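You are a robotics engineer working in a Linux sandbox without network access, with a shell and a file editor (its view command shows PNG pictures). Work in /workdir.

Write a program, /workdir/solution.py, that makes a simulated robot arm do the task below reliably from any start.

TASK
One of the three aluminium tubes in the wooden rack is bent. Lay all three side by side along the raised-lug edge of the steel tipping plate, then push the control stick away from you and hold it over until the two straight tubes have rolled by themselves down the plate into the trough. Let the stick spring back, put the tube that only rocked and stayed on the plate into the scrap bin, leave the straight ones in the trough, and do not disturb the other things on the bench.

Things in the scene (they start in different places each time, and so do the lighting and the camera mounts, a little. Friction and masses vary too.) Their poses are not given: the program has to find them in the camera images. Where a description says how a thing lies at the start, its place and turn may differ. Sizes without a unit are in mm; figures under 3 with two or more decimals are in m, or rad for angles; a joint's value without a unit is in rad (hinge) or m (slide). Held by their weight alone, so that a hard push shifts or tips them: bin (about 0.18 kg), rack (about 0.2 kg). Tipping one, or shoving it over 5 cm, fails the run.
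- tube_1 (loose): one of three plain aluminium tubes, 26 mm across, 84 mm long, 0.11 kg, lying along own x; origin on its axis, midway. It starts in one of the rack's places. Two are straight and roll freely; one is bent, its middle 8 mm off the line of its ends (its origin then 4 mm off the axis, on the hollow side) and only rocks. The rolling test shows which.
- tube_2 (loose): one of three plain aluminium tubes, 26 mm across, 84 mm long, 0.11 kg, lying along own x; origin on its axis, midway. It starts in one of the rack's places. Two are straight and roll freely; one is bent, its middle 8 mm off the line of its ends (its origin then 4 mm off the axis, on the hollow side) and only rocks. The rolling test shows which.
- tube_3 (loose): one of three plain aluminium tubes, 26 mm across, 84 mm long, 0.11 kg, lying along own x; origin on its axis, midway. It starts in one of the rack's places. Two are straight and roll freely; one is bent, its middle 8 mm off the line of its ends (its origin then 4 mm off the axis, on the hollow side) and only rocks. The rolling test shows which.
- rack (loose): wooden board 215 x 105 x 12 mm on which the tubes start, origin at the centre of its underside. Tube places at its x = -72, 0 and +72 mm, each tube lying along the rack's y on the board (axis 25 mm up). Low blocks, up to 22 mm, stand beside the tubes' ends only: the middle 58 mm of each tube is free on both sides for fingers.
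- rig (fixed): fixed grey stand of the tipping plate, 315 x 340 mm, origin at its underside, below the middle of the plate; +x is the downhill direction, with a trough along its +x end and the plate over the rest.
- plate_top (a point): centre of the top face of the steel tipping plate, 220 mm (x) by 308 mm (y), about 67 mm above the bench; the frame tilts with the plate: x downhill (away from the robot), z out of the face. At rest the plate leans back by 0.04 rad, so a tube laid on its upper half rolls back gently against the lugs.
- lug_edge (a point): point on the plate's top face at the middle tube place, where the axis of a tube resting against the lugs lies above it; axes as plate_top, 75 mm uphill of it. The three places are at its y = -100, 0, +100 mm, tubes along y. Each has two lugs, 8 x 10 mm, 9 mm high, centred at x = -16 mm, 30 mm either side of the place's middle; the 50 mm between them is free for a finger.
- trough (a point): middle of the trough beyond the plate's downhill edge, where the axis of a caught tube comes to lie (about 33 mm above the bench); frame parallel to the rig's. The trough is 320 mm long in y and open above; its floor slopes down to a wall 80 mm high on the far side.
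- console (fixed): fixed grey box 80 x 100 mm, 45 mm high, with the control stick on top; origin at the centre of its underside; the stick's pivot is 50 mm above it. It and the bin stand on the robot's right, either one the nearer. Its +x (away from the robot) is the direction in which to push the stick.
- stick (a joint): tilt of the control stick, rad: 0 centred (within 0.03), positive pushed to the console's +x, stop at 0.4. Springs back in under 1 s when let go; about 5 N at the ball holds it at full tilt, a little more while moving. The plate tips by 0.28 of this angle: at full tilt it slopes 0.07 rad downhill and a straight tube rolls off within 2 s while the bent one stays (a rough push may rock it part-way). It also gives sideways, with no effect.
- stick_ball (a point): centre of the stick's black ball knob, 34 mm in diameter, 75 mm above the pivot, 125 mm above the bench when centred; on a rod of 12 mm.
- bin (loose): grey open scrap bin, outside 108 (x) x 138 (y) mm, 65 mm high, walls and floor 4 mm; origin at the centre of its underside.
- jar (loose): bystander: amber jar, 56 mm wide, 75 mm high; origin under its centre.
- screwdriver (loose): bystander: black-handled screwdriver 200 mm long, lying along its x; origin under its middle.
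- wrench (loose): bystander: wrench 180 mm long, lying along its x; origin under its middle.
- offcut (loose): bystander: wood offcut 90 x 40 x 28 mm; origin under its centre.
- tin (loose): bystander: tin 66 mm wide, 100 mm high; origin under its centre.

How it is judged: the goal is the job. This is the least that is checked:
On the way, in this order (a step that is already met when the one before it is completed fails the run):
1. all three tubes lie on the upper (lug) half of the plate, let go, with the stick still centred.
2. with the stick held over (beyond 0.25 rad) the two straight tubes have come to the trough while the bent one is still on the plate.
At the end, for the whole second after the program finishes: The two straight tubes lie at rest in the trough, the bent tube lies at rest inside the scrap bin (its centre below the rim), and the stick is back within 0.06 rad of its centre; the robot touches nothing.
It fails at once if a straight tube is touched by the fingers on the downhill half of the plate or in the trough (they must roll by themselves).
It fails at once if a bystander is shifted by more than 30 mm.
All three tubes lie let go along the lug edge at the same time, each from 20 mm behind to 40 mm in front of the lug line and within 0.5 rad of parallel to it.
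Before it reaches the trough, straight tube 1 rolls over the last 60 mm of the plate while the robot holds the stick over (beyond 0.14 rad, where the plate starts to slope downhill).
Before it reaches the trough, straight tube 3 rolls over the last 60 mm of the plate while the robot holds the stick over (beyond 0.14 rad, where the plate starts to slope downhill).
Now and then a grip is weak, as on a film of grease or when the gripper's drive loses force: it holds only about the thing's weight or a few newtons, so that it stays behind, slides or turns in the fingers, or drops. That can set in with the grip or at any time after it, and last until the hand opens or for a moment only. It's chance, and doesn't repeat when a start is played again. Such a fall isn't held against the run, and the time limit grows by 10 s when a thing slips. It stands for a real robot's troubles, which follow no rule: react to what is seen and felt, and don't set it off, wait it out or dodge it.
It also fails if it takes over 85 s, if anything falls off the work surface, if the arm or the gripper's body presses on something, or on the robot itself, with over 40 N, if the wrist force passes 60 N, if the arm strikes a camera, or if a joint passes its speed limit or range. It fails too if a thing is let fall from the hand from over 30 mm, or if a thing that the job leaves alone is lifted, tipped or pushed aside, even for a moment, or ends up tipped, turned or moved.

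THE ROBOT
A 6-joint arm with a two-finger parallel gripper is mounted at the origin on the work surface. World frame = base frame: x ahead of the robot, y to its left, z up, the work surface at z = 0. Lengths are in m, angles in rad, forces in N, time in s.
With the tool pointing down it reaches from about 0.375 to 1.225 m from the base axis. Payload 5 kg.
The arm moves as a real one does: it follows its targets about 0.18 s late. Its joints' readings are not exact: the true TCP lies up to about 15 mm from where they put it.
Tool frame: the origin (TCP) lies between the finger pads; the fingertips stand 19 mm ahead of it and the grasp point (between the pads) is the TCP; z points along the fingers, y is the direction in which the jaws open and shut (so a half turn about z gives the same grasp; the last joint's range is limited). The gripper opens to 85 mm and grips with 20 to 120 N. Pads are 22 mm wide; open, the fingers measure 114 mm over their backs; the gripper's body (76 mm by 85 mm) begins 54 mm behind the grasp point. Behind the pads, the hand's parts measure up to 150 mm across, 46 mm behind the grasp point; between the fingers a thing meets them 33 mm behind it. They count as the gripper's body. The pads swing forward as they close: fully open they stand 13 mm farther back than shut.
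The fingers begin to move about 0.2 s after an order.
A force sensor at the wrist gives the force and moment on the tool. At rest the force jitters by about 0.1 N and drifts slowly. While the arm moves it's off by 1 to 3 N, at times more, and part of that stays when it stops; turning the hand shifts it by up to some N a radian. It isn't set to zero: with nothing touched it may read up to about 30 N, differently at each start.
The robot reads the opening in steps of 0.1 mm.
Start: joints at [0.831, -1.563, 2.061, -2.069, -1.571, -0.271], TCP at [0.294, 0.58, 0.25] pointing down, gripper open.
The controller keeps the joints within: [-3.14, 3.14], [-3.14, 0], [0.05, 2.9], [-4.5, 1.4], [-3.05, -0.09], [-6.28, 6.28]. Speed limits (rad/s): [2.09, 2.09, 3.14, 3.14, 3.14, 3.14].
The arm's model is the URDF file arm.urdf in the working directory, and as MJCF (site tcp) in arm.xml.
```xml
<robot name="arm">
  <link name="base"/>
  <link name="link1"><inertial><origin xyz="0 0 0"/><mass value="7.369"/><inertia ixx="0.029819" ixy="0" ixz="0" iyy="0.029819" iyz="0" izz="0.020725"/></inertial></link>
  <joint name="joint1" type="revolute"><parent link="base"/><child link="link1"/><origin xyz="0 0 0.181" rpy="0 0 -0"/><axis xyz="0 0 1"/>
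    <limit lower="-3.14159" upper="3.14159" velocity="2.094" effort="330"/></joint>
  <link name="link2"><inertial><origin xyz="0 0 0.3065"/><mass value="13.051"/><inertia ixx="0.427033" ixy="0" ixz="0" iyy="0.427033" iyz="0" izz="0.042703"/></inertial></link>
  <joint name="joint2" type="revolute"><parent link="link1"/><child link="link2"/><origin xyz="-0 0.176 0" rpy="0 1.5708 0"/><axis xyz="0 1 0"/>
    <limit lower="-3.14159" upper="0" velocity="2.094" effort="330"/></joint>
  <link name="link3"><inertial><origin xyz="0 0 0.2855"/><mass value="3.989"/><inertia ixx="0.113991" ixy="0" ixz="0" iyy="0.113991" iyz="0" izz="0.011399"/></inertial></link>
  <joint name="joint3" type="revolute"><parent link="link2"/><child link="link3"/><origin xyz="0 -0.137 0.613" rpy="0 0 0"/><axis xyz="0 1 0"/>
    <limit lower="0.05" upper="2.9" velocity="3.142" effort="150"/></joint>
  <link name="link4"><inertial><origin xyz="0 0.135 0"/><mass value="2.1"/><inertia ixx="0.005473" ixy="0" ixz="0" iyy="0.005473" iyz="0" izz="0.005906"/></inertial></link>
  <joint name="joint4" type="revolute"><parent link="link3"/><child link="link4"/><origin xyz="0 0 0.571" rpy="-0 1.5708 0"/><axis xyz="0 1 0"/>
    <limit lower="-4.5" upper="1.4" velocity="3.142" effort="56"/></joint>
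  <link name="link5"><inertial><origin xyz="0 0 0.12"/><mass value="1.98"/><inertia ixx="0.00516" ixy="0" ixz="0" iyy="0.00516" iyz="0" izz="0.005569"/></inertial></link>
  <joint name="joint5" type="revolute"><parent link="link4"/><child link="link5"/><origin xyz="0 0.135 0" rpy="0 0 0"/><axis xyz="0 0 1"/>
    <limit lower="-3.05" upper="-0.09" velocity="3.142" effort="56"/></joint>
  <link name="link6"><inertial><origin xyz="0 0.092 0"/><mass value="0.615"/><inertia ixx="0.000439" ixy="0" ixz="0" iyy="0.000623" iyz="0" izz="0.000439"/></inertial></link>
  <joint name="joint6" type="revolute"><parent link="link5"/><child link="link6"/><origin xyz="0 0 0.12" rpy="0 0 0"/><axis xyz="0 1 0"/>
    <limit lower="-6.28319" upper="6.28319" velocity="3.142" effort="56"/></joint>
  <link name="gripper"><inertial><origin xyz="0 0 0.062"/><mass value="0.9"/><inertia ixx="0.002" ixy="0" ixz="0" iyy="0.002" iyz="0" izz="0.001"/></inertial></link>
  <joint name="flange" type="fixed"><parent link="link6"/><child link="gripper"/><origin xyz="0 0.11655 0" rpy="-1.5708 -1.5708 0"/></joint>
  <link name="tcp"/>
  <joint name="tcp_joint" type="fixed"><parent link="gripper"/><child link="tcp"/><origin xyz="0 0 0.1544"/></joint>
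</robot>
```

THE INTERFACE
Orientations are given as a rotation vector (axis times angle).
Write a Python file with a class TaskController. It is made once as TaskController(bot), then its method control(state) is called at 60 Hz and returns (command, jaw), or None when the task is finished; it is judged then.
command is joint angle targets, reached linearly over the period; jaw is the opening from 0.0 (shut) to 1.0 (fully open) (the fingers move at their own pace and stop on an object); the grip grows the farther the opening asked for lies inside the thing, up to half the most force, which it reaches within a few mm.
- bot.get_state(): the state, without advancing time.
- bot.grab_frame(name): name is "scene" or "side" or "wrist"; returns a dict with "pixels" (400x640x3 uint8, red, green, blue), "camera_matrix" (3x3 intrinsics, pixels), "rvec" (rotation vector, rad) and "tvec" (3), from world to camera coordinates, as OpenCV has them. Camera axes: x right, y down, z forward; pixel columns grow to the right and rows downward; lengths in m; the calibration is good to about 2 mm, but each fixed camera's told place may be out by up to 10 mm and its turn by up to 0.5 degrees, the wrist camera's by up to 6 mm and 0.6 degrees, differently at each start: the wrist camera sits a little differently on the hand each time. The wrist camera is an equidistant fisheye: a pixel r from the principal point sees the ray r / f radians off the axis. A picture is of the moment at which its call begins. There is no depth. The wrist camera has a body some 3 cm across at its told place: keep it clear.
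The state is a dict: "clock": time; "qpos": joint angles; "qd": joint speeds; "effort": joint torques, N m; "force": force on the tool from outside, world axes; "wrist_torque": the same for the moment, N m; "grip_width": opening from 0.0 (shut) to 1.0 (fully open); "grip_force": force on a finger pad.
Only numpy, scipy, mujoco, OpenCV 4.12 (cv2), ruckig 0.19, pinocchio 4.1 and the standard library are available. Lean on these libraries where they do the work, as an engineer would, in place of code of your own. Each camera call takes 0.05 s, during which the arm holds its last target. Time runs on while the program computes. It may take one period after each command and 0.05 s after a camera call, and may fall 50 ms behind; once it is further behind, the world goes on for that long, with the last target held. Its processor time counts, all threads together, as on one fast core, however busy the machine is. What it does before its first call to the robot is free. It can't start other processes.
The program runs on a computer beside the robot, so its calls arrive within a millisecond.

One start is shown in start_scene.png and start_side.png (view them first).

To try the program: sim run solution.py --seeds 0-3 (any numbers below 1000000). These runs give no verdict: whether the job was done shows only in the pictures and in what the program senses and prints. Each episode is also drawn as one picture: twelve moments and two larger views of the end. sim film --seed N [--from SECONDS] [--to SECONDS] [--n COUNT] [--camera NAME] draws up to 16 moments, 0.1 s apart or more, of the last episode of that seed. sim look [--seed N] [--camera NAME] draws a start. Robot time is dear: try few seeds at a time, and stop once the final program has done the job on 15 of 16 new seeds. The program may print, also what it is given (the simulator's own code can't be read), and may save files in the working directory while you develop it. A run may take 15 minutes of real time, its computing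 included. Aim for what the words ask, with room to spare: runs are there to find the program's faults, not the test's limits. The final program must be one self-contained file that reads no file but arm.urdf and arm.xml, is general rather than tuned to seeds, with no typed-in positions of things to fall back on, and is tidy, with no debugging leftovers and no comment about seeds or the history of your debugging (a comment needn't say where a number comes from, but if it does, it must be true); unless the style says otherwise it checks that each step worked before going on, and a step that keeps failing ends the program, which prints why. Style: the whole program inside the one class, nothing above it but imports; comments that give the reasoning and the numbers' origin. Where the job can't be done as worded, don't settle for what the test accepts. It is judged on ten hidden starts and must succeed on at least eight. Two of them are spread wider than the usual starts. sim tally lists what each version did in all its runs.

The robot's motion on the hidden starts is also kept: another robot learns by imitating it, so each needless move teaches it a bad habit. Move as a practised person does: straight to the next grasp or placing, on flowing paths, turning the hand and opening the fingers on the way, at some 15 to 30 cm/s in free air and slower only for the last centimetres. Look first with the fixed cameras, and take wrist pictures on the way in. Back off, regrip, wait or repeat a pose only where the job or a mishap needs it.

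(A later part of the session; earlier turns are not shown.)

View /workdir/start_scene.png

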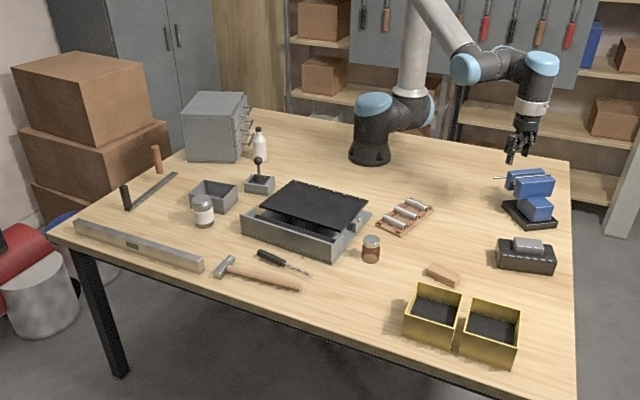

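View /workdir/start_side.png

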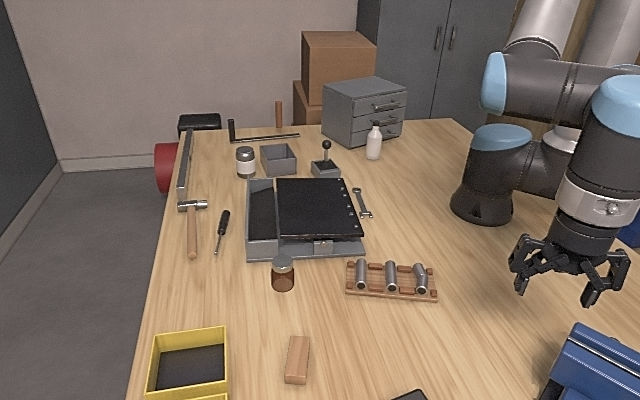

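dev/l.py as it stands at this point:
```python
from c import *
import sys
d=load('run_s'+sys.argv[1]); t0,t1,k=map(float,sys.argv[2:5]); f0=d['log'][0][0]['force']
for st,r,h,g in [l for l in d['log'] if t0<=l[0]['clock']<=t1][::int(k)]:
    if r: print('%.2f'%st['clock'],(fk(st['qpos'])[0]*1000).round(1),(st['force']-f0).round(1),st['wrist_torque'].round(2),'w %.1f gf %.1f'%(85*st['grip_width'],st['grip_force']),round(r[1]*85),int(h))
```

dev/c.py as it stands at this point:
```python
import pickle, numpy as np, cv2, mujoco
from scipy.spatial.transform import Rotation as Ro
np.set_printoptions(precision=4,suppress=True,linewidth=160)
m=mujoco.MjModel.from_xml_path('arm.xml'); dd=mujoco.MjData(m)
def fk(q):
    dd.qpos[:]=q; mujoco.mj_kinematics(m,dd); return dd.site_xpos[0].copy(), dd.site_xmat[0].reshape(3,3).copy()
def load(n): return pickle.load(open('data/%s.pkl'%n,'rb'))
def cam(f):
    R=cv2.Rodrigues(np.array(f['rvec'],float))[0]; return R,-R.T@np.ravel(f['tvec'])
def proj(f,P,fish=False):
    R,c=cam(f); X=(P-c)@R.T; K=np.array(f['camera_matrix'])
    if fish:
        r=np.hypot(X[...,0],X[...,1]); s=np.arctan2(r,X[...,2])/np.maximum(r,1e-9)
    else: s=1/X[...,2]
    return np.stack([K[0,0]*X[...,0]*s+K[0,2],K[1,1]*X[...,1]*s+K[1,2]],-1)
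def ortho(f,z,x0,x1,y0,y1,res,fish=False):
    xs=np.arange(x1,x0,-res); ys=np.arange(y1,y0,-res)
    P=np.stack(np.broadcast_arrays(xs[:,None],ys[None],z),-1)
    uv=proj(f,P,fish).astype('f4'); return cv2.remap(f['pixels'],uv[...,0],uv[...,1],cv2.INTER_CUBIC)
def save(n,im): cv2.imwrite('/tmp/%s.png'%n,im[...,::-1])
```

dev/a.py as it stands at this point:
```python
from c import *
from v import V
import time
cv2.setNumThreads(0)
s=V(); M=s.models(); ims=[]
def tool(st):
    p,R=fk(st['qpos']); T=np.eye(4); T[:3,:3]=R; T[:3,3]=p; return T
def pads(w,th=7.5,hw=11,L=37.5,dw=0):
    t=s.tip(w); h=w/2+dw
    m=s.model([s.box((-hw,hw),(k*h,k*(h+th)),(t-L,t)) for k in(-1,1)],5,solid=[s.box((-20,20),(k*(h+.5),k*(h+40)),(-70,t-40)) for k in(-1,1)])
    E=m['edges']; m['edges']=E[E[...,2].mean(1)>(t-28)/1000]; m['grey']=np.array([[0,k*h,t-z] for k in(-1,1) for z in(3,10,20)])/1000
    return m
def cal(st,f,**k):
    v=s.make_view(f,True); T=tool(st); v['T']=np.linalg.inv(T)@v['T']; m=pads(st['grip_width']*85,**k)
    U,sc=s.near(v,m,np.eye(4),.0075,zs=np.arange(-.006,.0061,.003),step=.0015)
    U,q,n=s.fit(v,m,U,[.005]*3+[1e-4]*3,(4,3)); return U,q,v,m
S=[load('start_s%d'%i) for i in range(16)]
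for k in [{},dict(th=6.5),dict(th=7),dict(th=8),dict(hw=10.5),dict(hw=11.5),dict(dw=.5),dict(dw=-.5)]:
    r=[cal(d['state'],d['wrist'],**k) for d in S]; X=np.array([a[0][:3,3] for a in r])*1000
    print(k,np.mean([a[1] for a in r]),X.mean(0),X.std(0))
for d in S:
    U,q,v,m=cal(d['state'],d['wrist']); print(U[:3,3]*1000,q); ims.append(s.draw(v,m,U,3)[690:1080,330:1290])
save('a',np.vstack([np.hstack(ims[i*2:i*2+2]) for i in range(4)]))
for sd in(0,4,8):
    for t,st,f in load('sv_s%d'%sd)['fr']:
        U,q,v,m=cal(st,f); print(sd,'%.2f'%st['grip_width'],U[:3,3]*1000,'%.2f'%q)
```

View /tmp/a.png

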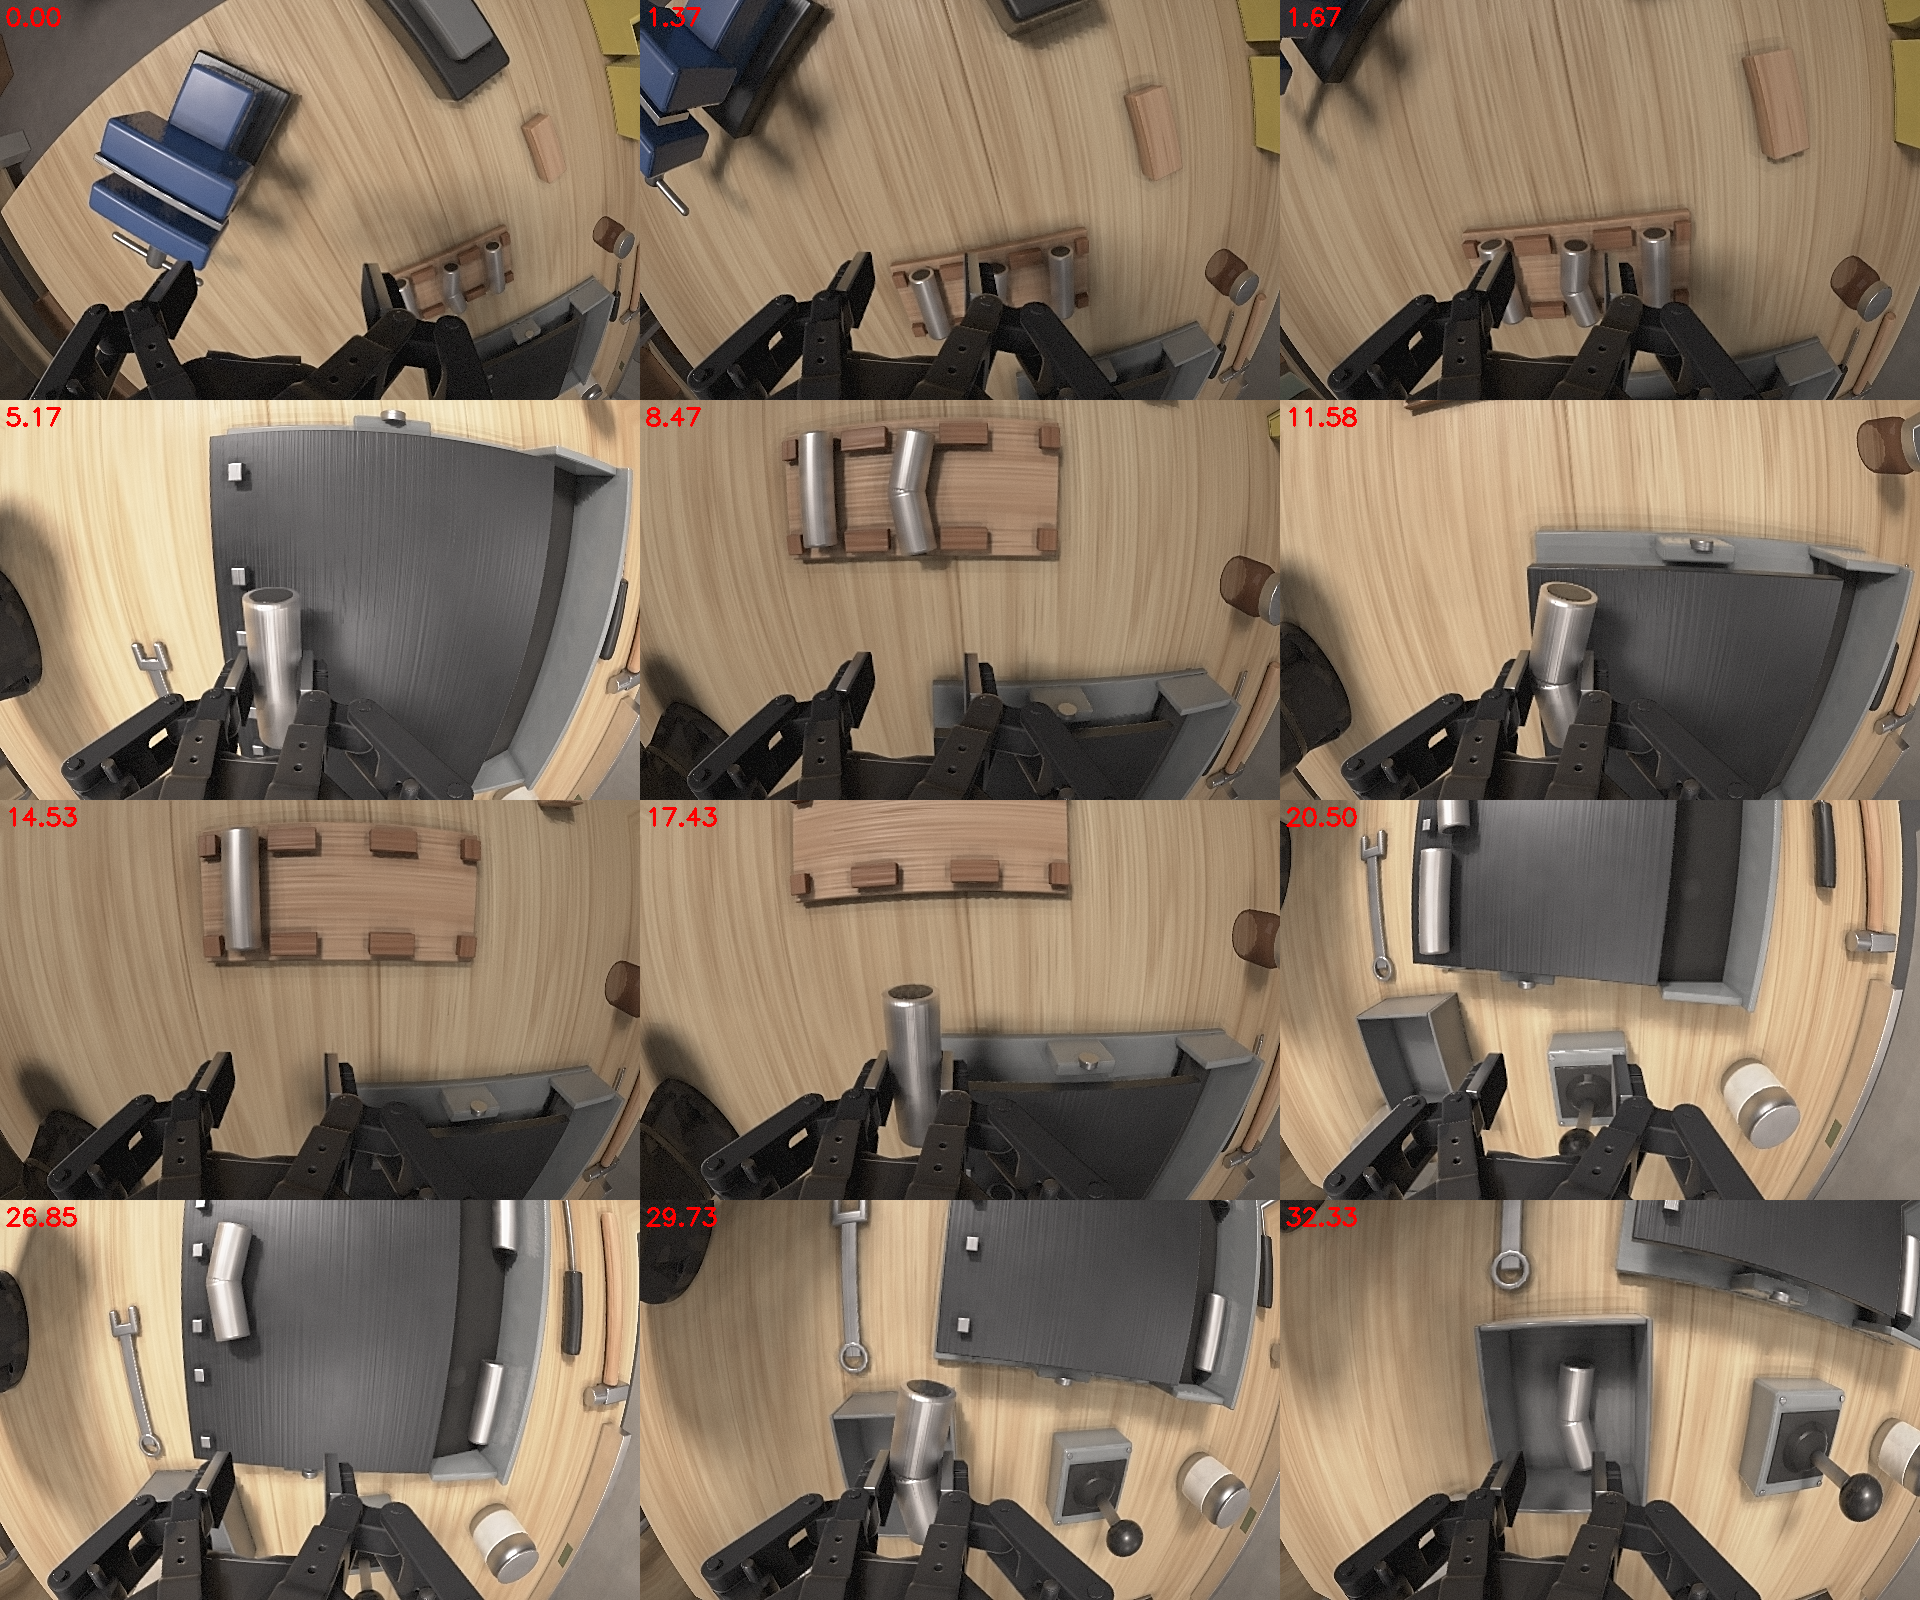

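```bash
cd /workdir; python dev/l.py 0 27.6 32.3 4; python dev/l.py 0 9.3 10 3;  python dev/l.py 0 12.2 13 3; sim film --seed 1 --from 29.9 --to 31.2 --n 6 --camera wrist; cat > dev/a.py <<'E'
from c import *
d=load('run_s0'); fr=[f for f in d['fr'] if f['name']!='wrist'][2:]
a=[cv2.resize(f['frame']['pixels'][130:290,200:420] if f['name']=='side' else f['frame']['pixels'][140:300,200:420],None,fx=2,fy=2) for f in fr]
a=a[::2]+a[1::2]
save('a',np.vstack([np.hstack(a[i:i+4]) for i in range(0,16,4)]))
E
python dev/a.py
```

View /tmp/a.png

```text
27.60 [430.2 -24.5 157.3] [-0.6  0.4  0.9] [ 0.35 -0.38 -0.14] w 48.0 gf 0.0 48 0
27.67 [429.7 -24.1 147.5] [-1.1  0.4 -0.3] [ 0.33 -0.39 -0.14] w 48.0 gf 0.0 48 0
27.73 [429.5 -24.  137.3] [-0.4 -0.1 -0.1] [ 0.34 -0.41 -0.15] w 48.0 gf 0.0 48 0
27.80 [429.4 -23.9 126.8] [0.4 1.1 0.2] [ 0.33 -0.41 -0.14] w 48.0 gf 0.0 48 0
27.87 [429.3 -23.8 116.3] [-0.7 -1.2  0.1] [ 0.33 -0.43 -0.15] w 48.0 gf 0.0 48 0
27.93 [429.2 -23.8 106.2] [-1.  -1.3 -0.7] [ 0.32 -0.41 -0.15] w 48.0 gf 0.0 48 0
28.00 [429.1 -23.7  97.4] [ 0.2  0.2 -0.4] [ 0.33 -0.42 -0.14] w 48.0 gf 0.0 48 0
28.07 [428.9 -23.7  90.8] [-0.1 -0.1 -0.1] [ 0.32 -0.43 -0.14] w 48.0 gf 0.0 48 0
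28.13 [428.8 -23.6  86.3] [-1.8  1.6 15.2] [ 0.42 -0.81 -0.15] w 48.0 gf 9.6 48 0
28.20 [429.  -23.7  84.2] [-25.4   8.   40.6] [2.55 5.67 0.03] w 48.0 gf 21.5 48 0
28.27 [428.8 -23.7  82.9] [-25.4   6.6  37.6] [ 2.09  5.7  -0.01] w 48.0 gf 20.5 14 1
28.33 [428.7 -23.6  82.1] [-24.2   5.8  35.6] [ 1.85  5.54 -0.03] w 48.0 gf 19.3 14 1
28.40 [428.6 -23.6  81.7] [-22.6   4.5  31.9] [ 1.57  5.16 -0.05] w 48.0 gf 17.4 14 1
28.47 [428.5 -23.6  82. ] [-17.1   2.4  20.6] [ 1.    3.87 -0.11] w 48.0 gf 11.6 14 1
28.53 [429.1 -23.7  84. ] [ 0.6 -0.5  0.6] [ 0.26 -0.64 -0.15] w 39.7 gf 0.3 14 1
28.60 [428.7 -23.6  87.7] [-0.   0.  -2.2] [ 0.34 -0.41 -0.16] w 29.9 gf 0.0 14 1
28.67 [428.6 -23.5  94.6] [-0.  -0.1 -1.9] [ 0.34 -0.41 -0.15] w 24.2 gf 57.3 14 1
28.73 [428.7 -23.9 104.5] [-0.9  0.7 -2. ] [ 0.35 -0.42 -0.15] w 24.2 gf 57.3 14 1
28.80 [428.6 -25.  116.7] [-0.1 -0.2 -0.7] [ 0.42 -0.44 -0.15] w 24.2 gf 57.3 14 1
28.87 [428.  -27.9 130.1] [-1.1  1.  -1.2] [ 0.46 -0.46 -0.14] w 24.2 gf 57.3 14 1
28.93 [426.5 -33.5 143.5] [ 0.9  1.9 -0.4] [ 0.48 -0.48 -0.15] w 24.2 gf 57.3 14 1
29.00 [424.  -42.3 155.5] [1.6 1.1 1.5] [ 0.47 -0.47 -0.15] w 24.2 gf 57.3 14 1
29.07 [420.5 -53.9 165. ] [0.8 0.6 1.1] [ 0.44 -0.46 -0.14] w 24.2 gf 57.3 14 1
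29.13 [416.2 -67.9 171.5] [1.6 0.6 0.2] [ 0.4  -0.43 -0.14] w 24.2 gf 57.3 14 1
29.20 [411.4 -83.2 175.5] [-0.4 -1.5 -0.1] [ 0.36 -0.43 -0.14] w 24.2 gf 57.3 14 1
29.27 [406.3 -99.4 177.6] [-0.5 -0.5 -0. ] [ 0.35 -0.43 -0.14] w 24.2 gf 57.3 14 1
29.33 [ 401.1 -116.1  178.7] [0.4 0.5 0.9] [ 0.33 -0.41 -0.14] w 24.2 gf 57.3 14 1
29.40 [ 395.9 -132.9  179.3] [-1.7 -0.4  0.3] [ 0.33 -0.42 -0.15] w 24.2 gf 57.3 14 1
29.47 [ 390.6 -150.   179.6] [-0.6  0.8 -0.5] [ 0.34 -0.41 -0.15] w 24.2 gf 57.3 14 1
29.53 [ 385.3 -167.   179.8] [-0.6  2.5 -3. ] [ 0.32 -0.41 -0.14] w 24.2 gf 57.3 14 1
29.60 [ 380.  -184.2  179.9] [-1.6  1.3 -2.3] [ 0.31 -0.41 -0.14] w 24.2 gf 57.3 14 1
29.67 [ 374.7 -201.3  180. ] [-0.7  0.3 -2.4] [ 0.33 -0.42 -0.14] w 24.2 gf 57.3 14 1
29.73 [ 369.4 -218.4  180. ] [-1.2  0.5 -1.5] [ 0.32 -0.4  -0.15] w 24.2 gf 57.3 14 1
29.85 [ 360.9 -245.2  180.1] [ 0.2  0.8 -2.1] [ 0.26 -0.4  -0.15] w 24.2 gf 57.3 14 1
29.92 [ 356.7 -257.6  180. ] [ 0.3  1.1 -1.9] [ 0.31 -0.41 -0.14] w 24.2 gf 57.3 14 1
29.98 [ 352.6 -269.6  180. ] [ 0.7  0.4 -1.5] [ 0.24 -0.42 -0.14] w 24.2 gf 57.3 14 1
30.05 [ 348.1 -279.8  179.4] [ 0.  -0.6 -0.9] [ 0.18 -0.4  -0.14] w 24.2 gf 57.3 14 1
30.12 [ 343.8 -287.4  177.6] [-0.9 -1.4  1. ] [ 0.18 -0.37 -0.14] w 24.2 gf 57.3 14 1
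30.18 [ 340.2 -292.2  173.6] [-0.5 -1.5  1.1] [ 0.22 -0.34 -0.14] w 24.2 gf 57.3 14 1
30.25 [ 337.7 -294.9  167.3] [-0.8  0.1 -1.1] [ 0.27 -0.33 -0.14] w 24.2 gf 57.3 14 1
30.32 [ 336.2 -296.4  159.2] [-0.5 -0.3 -0.4] [ 0.28 -0.37 -0.15] w 24.2 gf 57.3 14 1
30.38 [ 335.4 -297.2  149.9] [ 0.3  0.5 -1.2] [ 0.31 -0.38 -0.14] w 24.2 gf 57.3 14 1
30.45 [ 335.  -297.6  139.9] [-0.6 -0.2 -1.3] [ 0.32 -0.39 -0.14] w 24.2 gf 57.3 14 1
30.52 [ 334.8 -297.9  129.6] [-0.4 -0.4 -0.4] [ 0.31 -0.39 -0.14] w 24.2 gf 57.3 14 1
30.58 [ 334.7 -298.   119.1] [ 0.2 -1.1 -1.3] [ 0.32 -0.4  -0.14] w 24.2 gf 57.3 14 1
30.65 [ 334.6 -298.   108.5] [-0.9 -0.1 -1.3] [ 0.31 -0.41 -0.14] w 24.2 gf 57.3 14 1
30.72 [ 334.6 -298.1   97.9] [-1.9  0.6 -1.7] [ 0.32 -0.39 -0.14] w 24.2 gf 57.3 14 1
30.78 [ 334.6 -298.1   87.3] [-0.9  1.5 -1.3] [ 0.33 -0.41 -0.14] w 24.2 gf 57.3 14 1
30.85 [ 334.6 -298.1   77. ] [-0.3  1.  -1.3] [ 0.31 -0.4  -0.15] w 24.2 gf 57.3 14 1
30.92 [ 334.5 -297.9   67.7] [-0.1 -0.4 -1.7] [ 0.32 -0.39 -0.14] w 24.2 gf 57.3 14 1
30.98 [ 334.4 -297.8   60.3] [-0.4 -0.  -1.2] [ 0.31 -0.41 -0.13] w 24.2 gf 57.3 14 1
31.05 [ 334.4 -297.7   55.3] [-0.5  0.4 -2. ] [ 0.33 -0.4  -0.14] w 24.2 gf 57.3 14 1
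31.12 [ 334.3 -297.5   52.2] [-0.4 -0.3 -1.6] [ 0.34 -0.39 -0.14] w 24.2 gf 57.3 14 1
31.18 [ 334.3 -297.6   50.6] [-0.4  0.1 -1.1] [ 0.32 -0.4  -0.14] w 24.2 gf 57.3 36 0
31.25 [ 334.3 -297.6   49.7] [ 0.1  0.2 -1.6] [ 0.33 -0.4  -0.14] w 24.2 gf 57.3 36 0
31.32 [ 334.3 -297.6   49.3] [-0.1  0.2 -0.9] [ 0.33 -0.4  -0.14] w 24.2 gf 57.3 36 0
31.38 [ 334.3 -297.6   49. ] [-0.2  0.2 -0.9] [ 0.32 -0.4  -0.13] w 24.2 gf 57.3 36 0
31.45 [ 334.4 -297.6   48.9] [-0.2 -0.   0.3] [ 0.33 -0.4  -0.14] w 32.5 gf 0.0 36 0
31.52 [ 334.4 -297.7   48.9] [-0.2 -0.1 -0. ] [ 0.33 -0.41 -0.14] w 36.0 gf 0.0 36 0
31.58 [ 334.4 -297.6   49. ] [-0.4  0.1 -0.3] [ 0.32 -0.4  -0.14] w 36.0 gf 0.0 36 0
31.65 [ 334.3 -297.6   49.8] [-0.2  0.  -0.4] [ 0.33 -0.39 -0.14] w 36.0 gf 0.0 36 0
31.72 [ 334.3 -297.5   52. ] [-0.6  0.6 -1.1] [ 0.33 -0.4  -0.13] w 36.0 gf 0.0 36 0
31.78 [ 334.3 -297.5   56.8] [ 0.4  0.7 -1. ] [ 0.33 -0.41 -0.14] w 36.0 gf 0.0 36 0
31.85 [ 334.3 -297.6   64.3] [-0.7  1.5 -0.9] [ 0.33 -0.4  -0.14] w 36.0 gf 0.0 36 0
31.92 [ 334.4 -297.8   74.1] [-1.1  0.1 -1.3] [ 0.33 -0.41 -0.13] w 36.0 gf 0.0 36 0
31.98 [ 334.5 -298.    85.5] [-0.6  0.4 -0.2] [ 0.34 -0.41 -0.14] w 36.0 gf 0.0 36 0
32.05 [ 334.6 -298.2   97.2] [-0.2  0.9  0.9] [ 0.32 -0.4  -0.14] w 36.0 gf 0.0 36 0
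32.12 [ 334.7 -298.3  107.9] [-0.7  0.5  1. ] [ 0.33 -0.41 -0.14] w 36.0 gf 0.0 36 0
32.18 [ 334.7 -298.3  116.4] [-0.1  0.3  1.6] [ 0.32 -0.41 -0.14] w 36.0 gf 0.0 36 0
32.25 [ 334.6 -298.2  122.3] [ 0.2  0.2 -0.1] [ 0.33 -0.41 -0.14] w 36.0 gf 0.0 36 0
9.30 [405.1 319.   69.6] [-0.5 -0.4 -0.8] [ 0.36 -0.43 -0.15] w 48.0 gf 0.0 48 0
9.35 [405.  319.   62.3] [ 0.2 -0.  -0.6] [ 0.36 -0.43 -0.15] w 48.0 gf 0.0 48 0
9.40 [404.9 319.   55.7] [-1.2 -0.2  0.4] [ 0.35 -0.42 -0.15] w 48.0 gf 0.0 48 0
9.45 [404.8 319.   50.2] [-0.2  0.1 -0.2] [ 0.36 -0.42 -0.15] w 48.0 gf 0.0 48 0
9.50 [404.6 319.   46. ] [-0.8  0.1 -0.7] [ 0.36 -0.43 -0.14] w 48.0 gf 0.0 48 0
9.55 [404.6 318.9  43.1] [-0.1  0.  -0.8] [ 0.35 -0.42 -0.14] w 48.0 gf 0.0 48 0
9.60 [404.6 319.   41.2] [ 0.3 -0.4  0.4] [ 0.35 -0.42 -0.14] w 48.0 gf 0.0 48 0
9.65 [404.5 318.9  40. ] [-0.  -0.5 -0. ] [ 0.35 -0.43 -0.14] w 48.0 gf 0.0 14 0
9.70 [404.6 319.   39.2] [-0.3 -0.1 -0.1] [ 0.35 -0.42 -0.14] w 48.0 gf 0.0 14 0
9.75 [404.6 319.   38.8] [-0.5 -0.4 -0.1] [ 0.35 -0.43 -0.15] w 48.0 gf 0.0 14 0
9.80 [404.6 319.   38.5] [-0.3  0.1 -0.2] [ 0.35 -0.44 -0.14] w 48.0 gf 0.0 14 0
9.85 [404.6 319.   38.3] [-0.1 -0.   0.4] [ 0.35 -0.42 -0.15] w 48.0 gf 0.0 14 0
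9.90 [404.6 319.   38.2] [-0.4  0.2 -0.2] [ 0.35 -0.43 -0.15] w 42.2 gf 0.0 14 0
9.95 [404.6 319.   38.2] [-0.2  0.   0.1] [ 0.35 -0.43 -0.15] w 34.9 gf 0.0 14 0
10.00 [404.6 319.   38.2] [-2.8  0.9  1. ] [ 0.59  0.42 -0.15] w 27.4 gf 2.1 14 0
12.20 [436.8 -19.5 114.3] [ 0.1 -1.1  0.2] [ 0.24 -0.41 -0.14] w 24.3 gf 57.7 14 1
12.25 [436.8 -21.1 110. ] [-0.1  0.5 -0.9] [ 0.27 -0.42 -0.15] w 24.3 gf 57.7 14 1
12.30 [436.9 -22.1 105.9] [-0.6  0.1 -1.6] [ 0.29 -0.43 -0.14] w 24.3 gf 57.7 14 1
12.35 [436.8 -22.7 102.2] [ 0.3  0.4 -1.8] [ 0.3  -0.41 -0.15] w 24.3 gf 57.7 14 1
12.40 [436.8 -23.   99.3] [-1.   0.3 -1.9] [ 0.3  -0.41 -0.14] w 24.3 gf 57.7 14 1
12.45 [436.7 -23.2  97.3] [-1.   0.1 -0.9] [ 0.31 -0.41 -0.14] w 24.3 gf 57.7 14 1
12.50 [436.7 -23.4  96. ] [-0.1  0.4 -1.1] [ 0.32 -0.42 -0.14] w 24.3 gf 57.7 14 1
12.55 [436.7 -23.5  95.2] [-0.2  0.3 -0.8] [ 0.32 -0.43 -0.16] w 24.3 gf 57.7 48 0
12.60 [436.7 -23.5  94.7] [ 0.2  0.3 -0.8] [ 0.32 -0.42 -0.16] w 24.3 gf 57.7 48 0
12.65 [436.8 -23.6  94.4] [-0.1  0.2 -0.8] [ 0.32 -0.42 -0.15] w 24.3 gf 57.7 48 0
12.70 [436.8 -23.6  94.2] [-0.1  0.1 -1. ] [ 0.32 -0.42 -0.15] w 24.3 gf 57.7 48 0
12.75 [436.8 -23.6  94.1] [-0.6 -0.  -0.1] [ 0.31 -0.4  -0.14] w 27.9 gf 0.1 48 0
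12.80 [436.8 -23.6  94. ] [-0.2  0.3  0.3] [ 0.33 -0.42 -0.15] w 35.1 gf 0.0 48 0
12.85 [436.9 -23.6  94. ] [-0.4  0.1  0.1] [ 0.33 -0.4  -0.14] w 42.5 gf 0.0 48 0
12.90 [436.9 -23.7  94.1] [-0.1  0.3  0. ] [ 0.32 -0.42 -0.14] w 47.7 gf 0.0 48 0
12.95 [436.8 -23.6  94.3] [-0.4 -0.1 -0.3] [ 0.31 -0.42 -0.14] w 48.0 gf 0.0 48 0
13.00 [436.8 -23.6  95.3] [-0.1 -0.4 -0.6] [ 0.33 -0.41 -0.14] w 48.0 gf 0.0 48 0
picture: /workdir/pics/part_0_1.png
```

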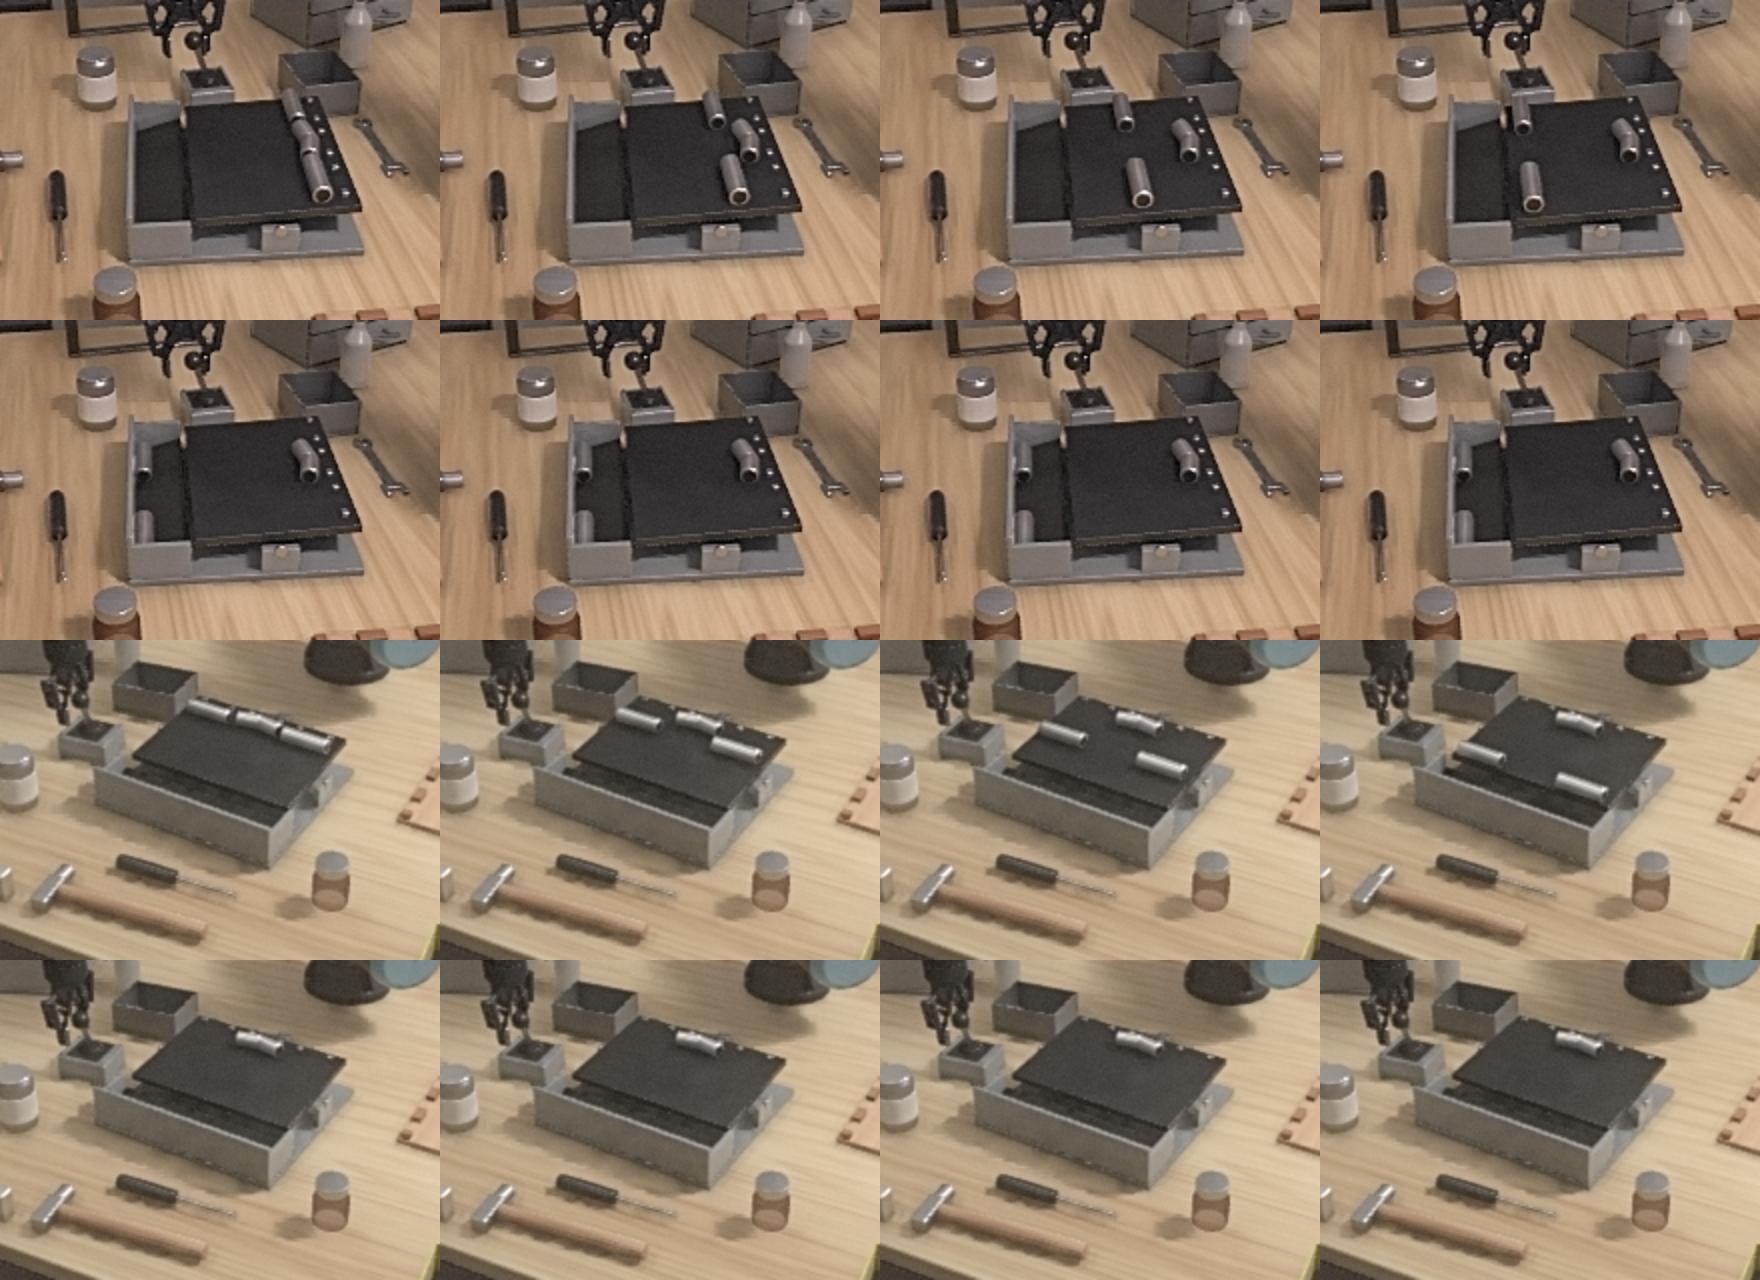

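View /workdir/pics/part_0_1.png

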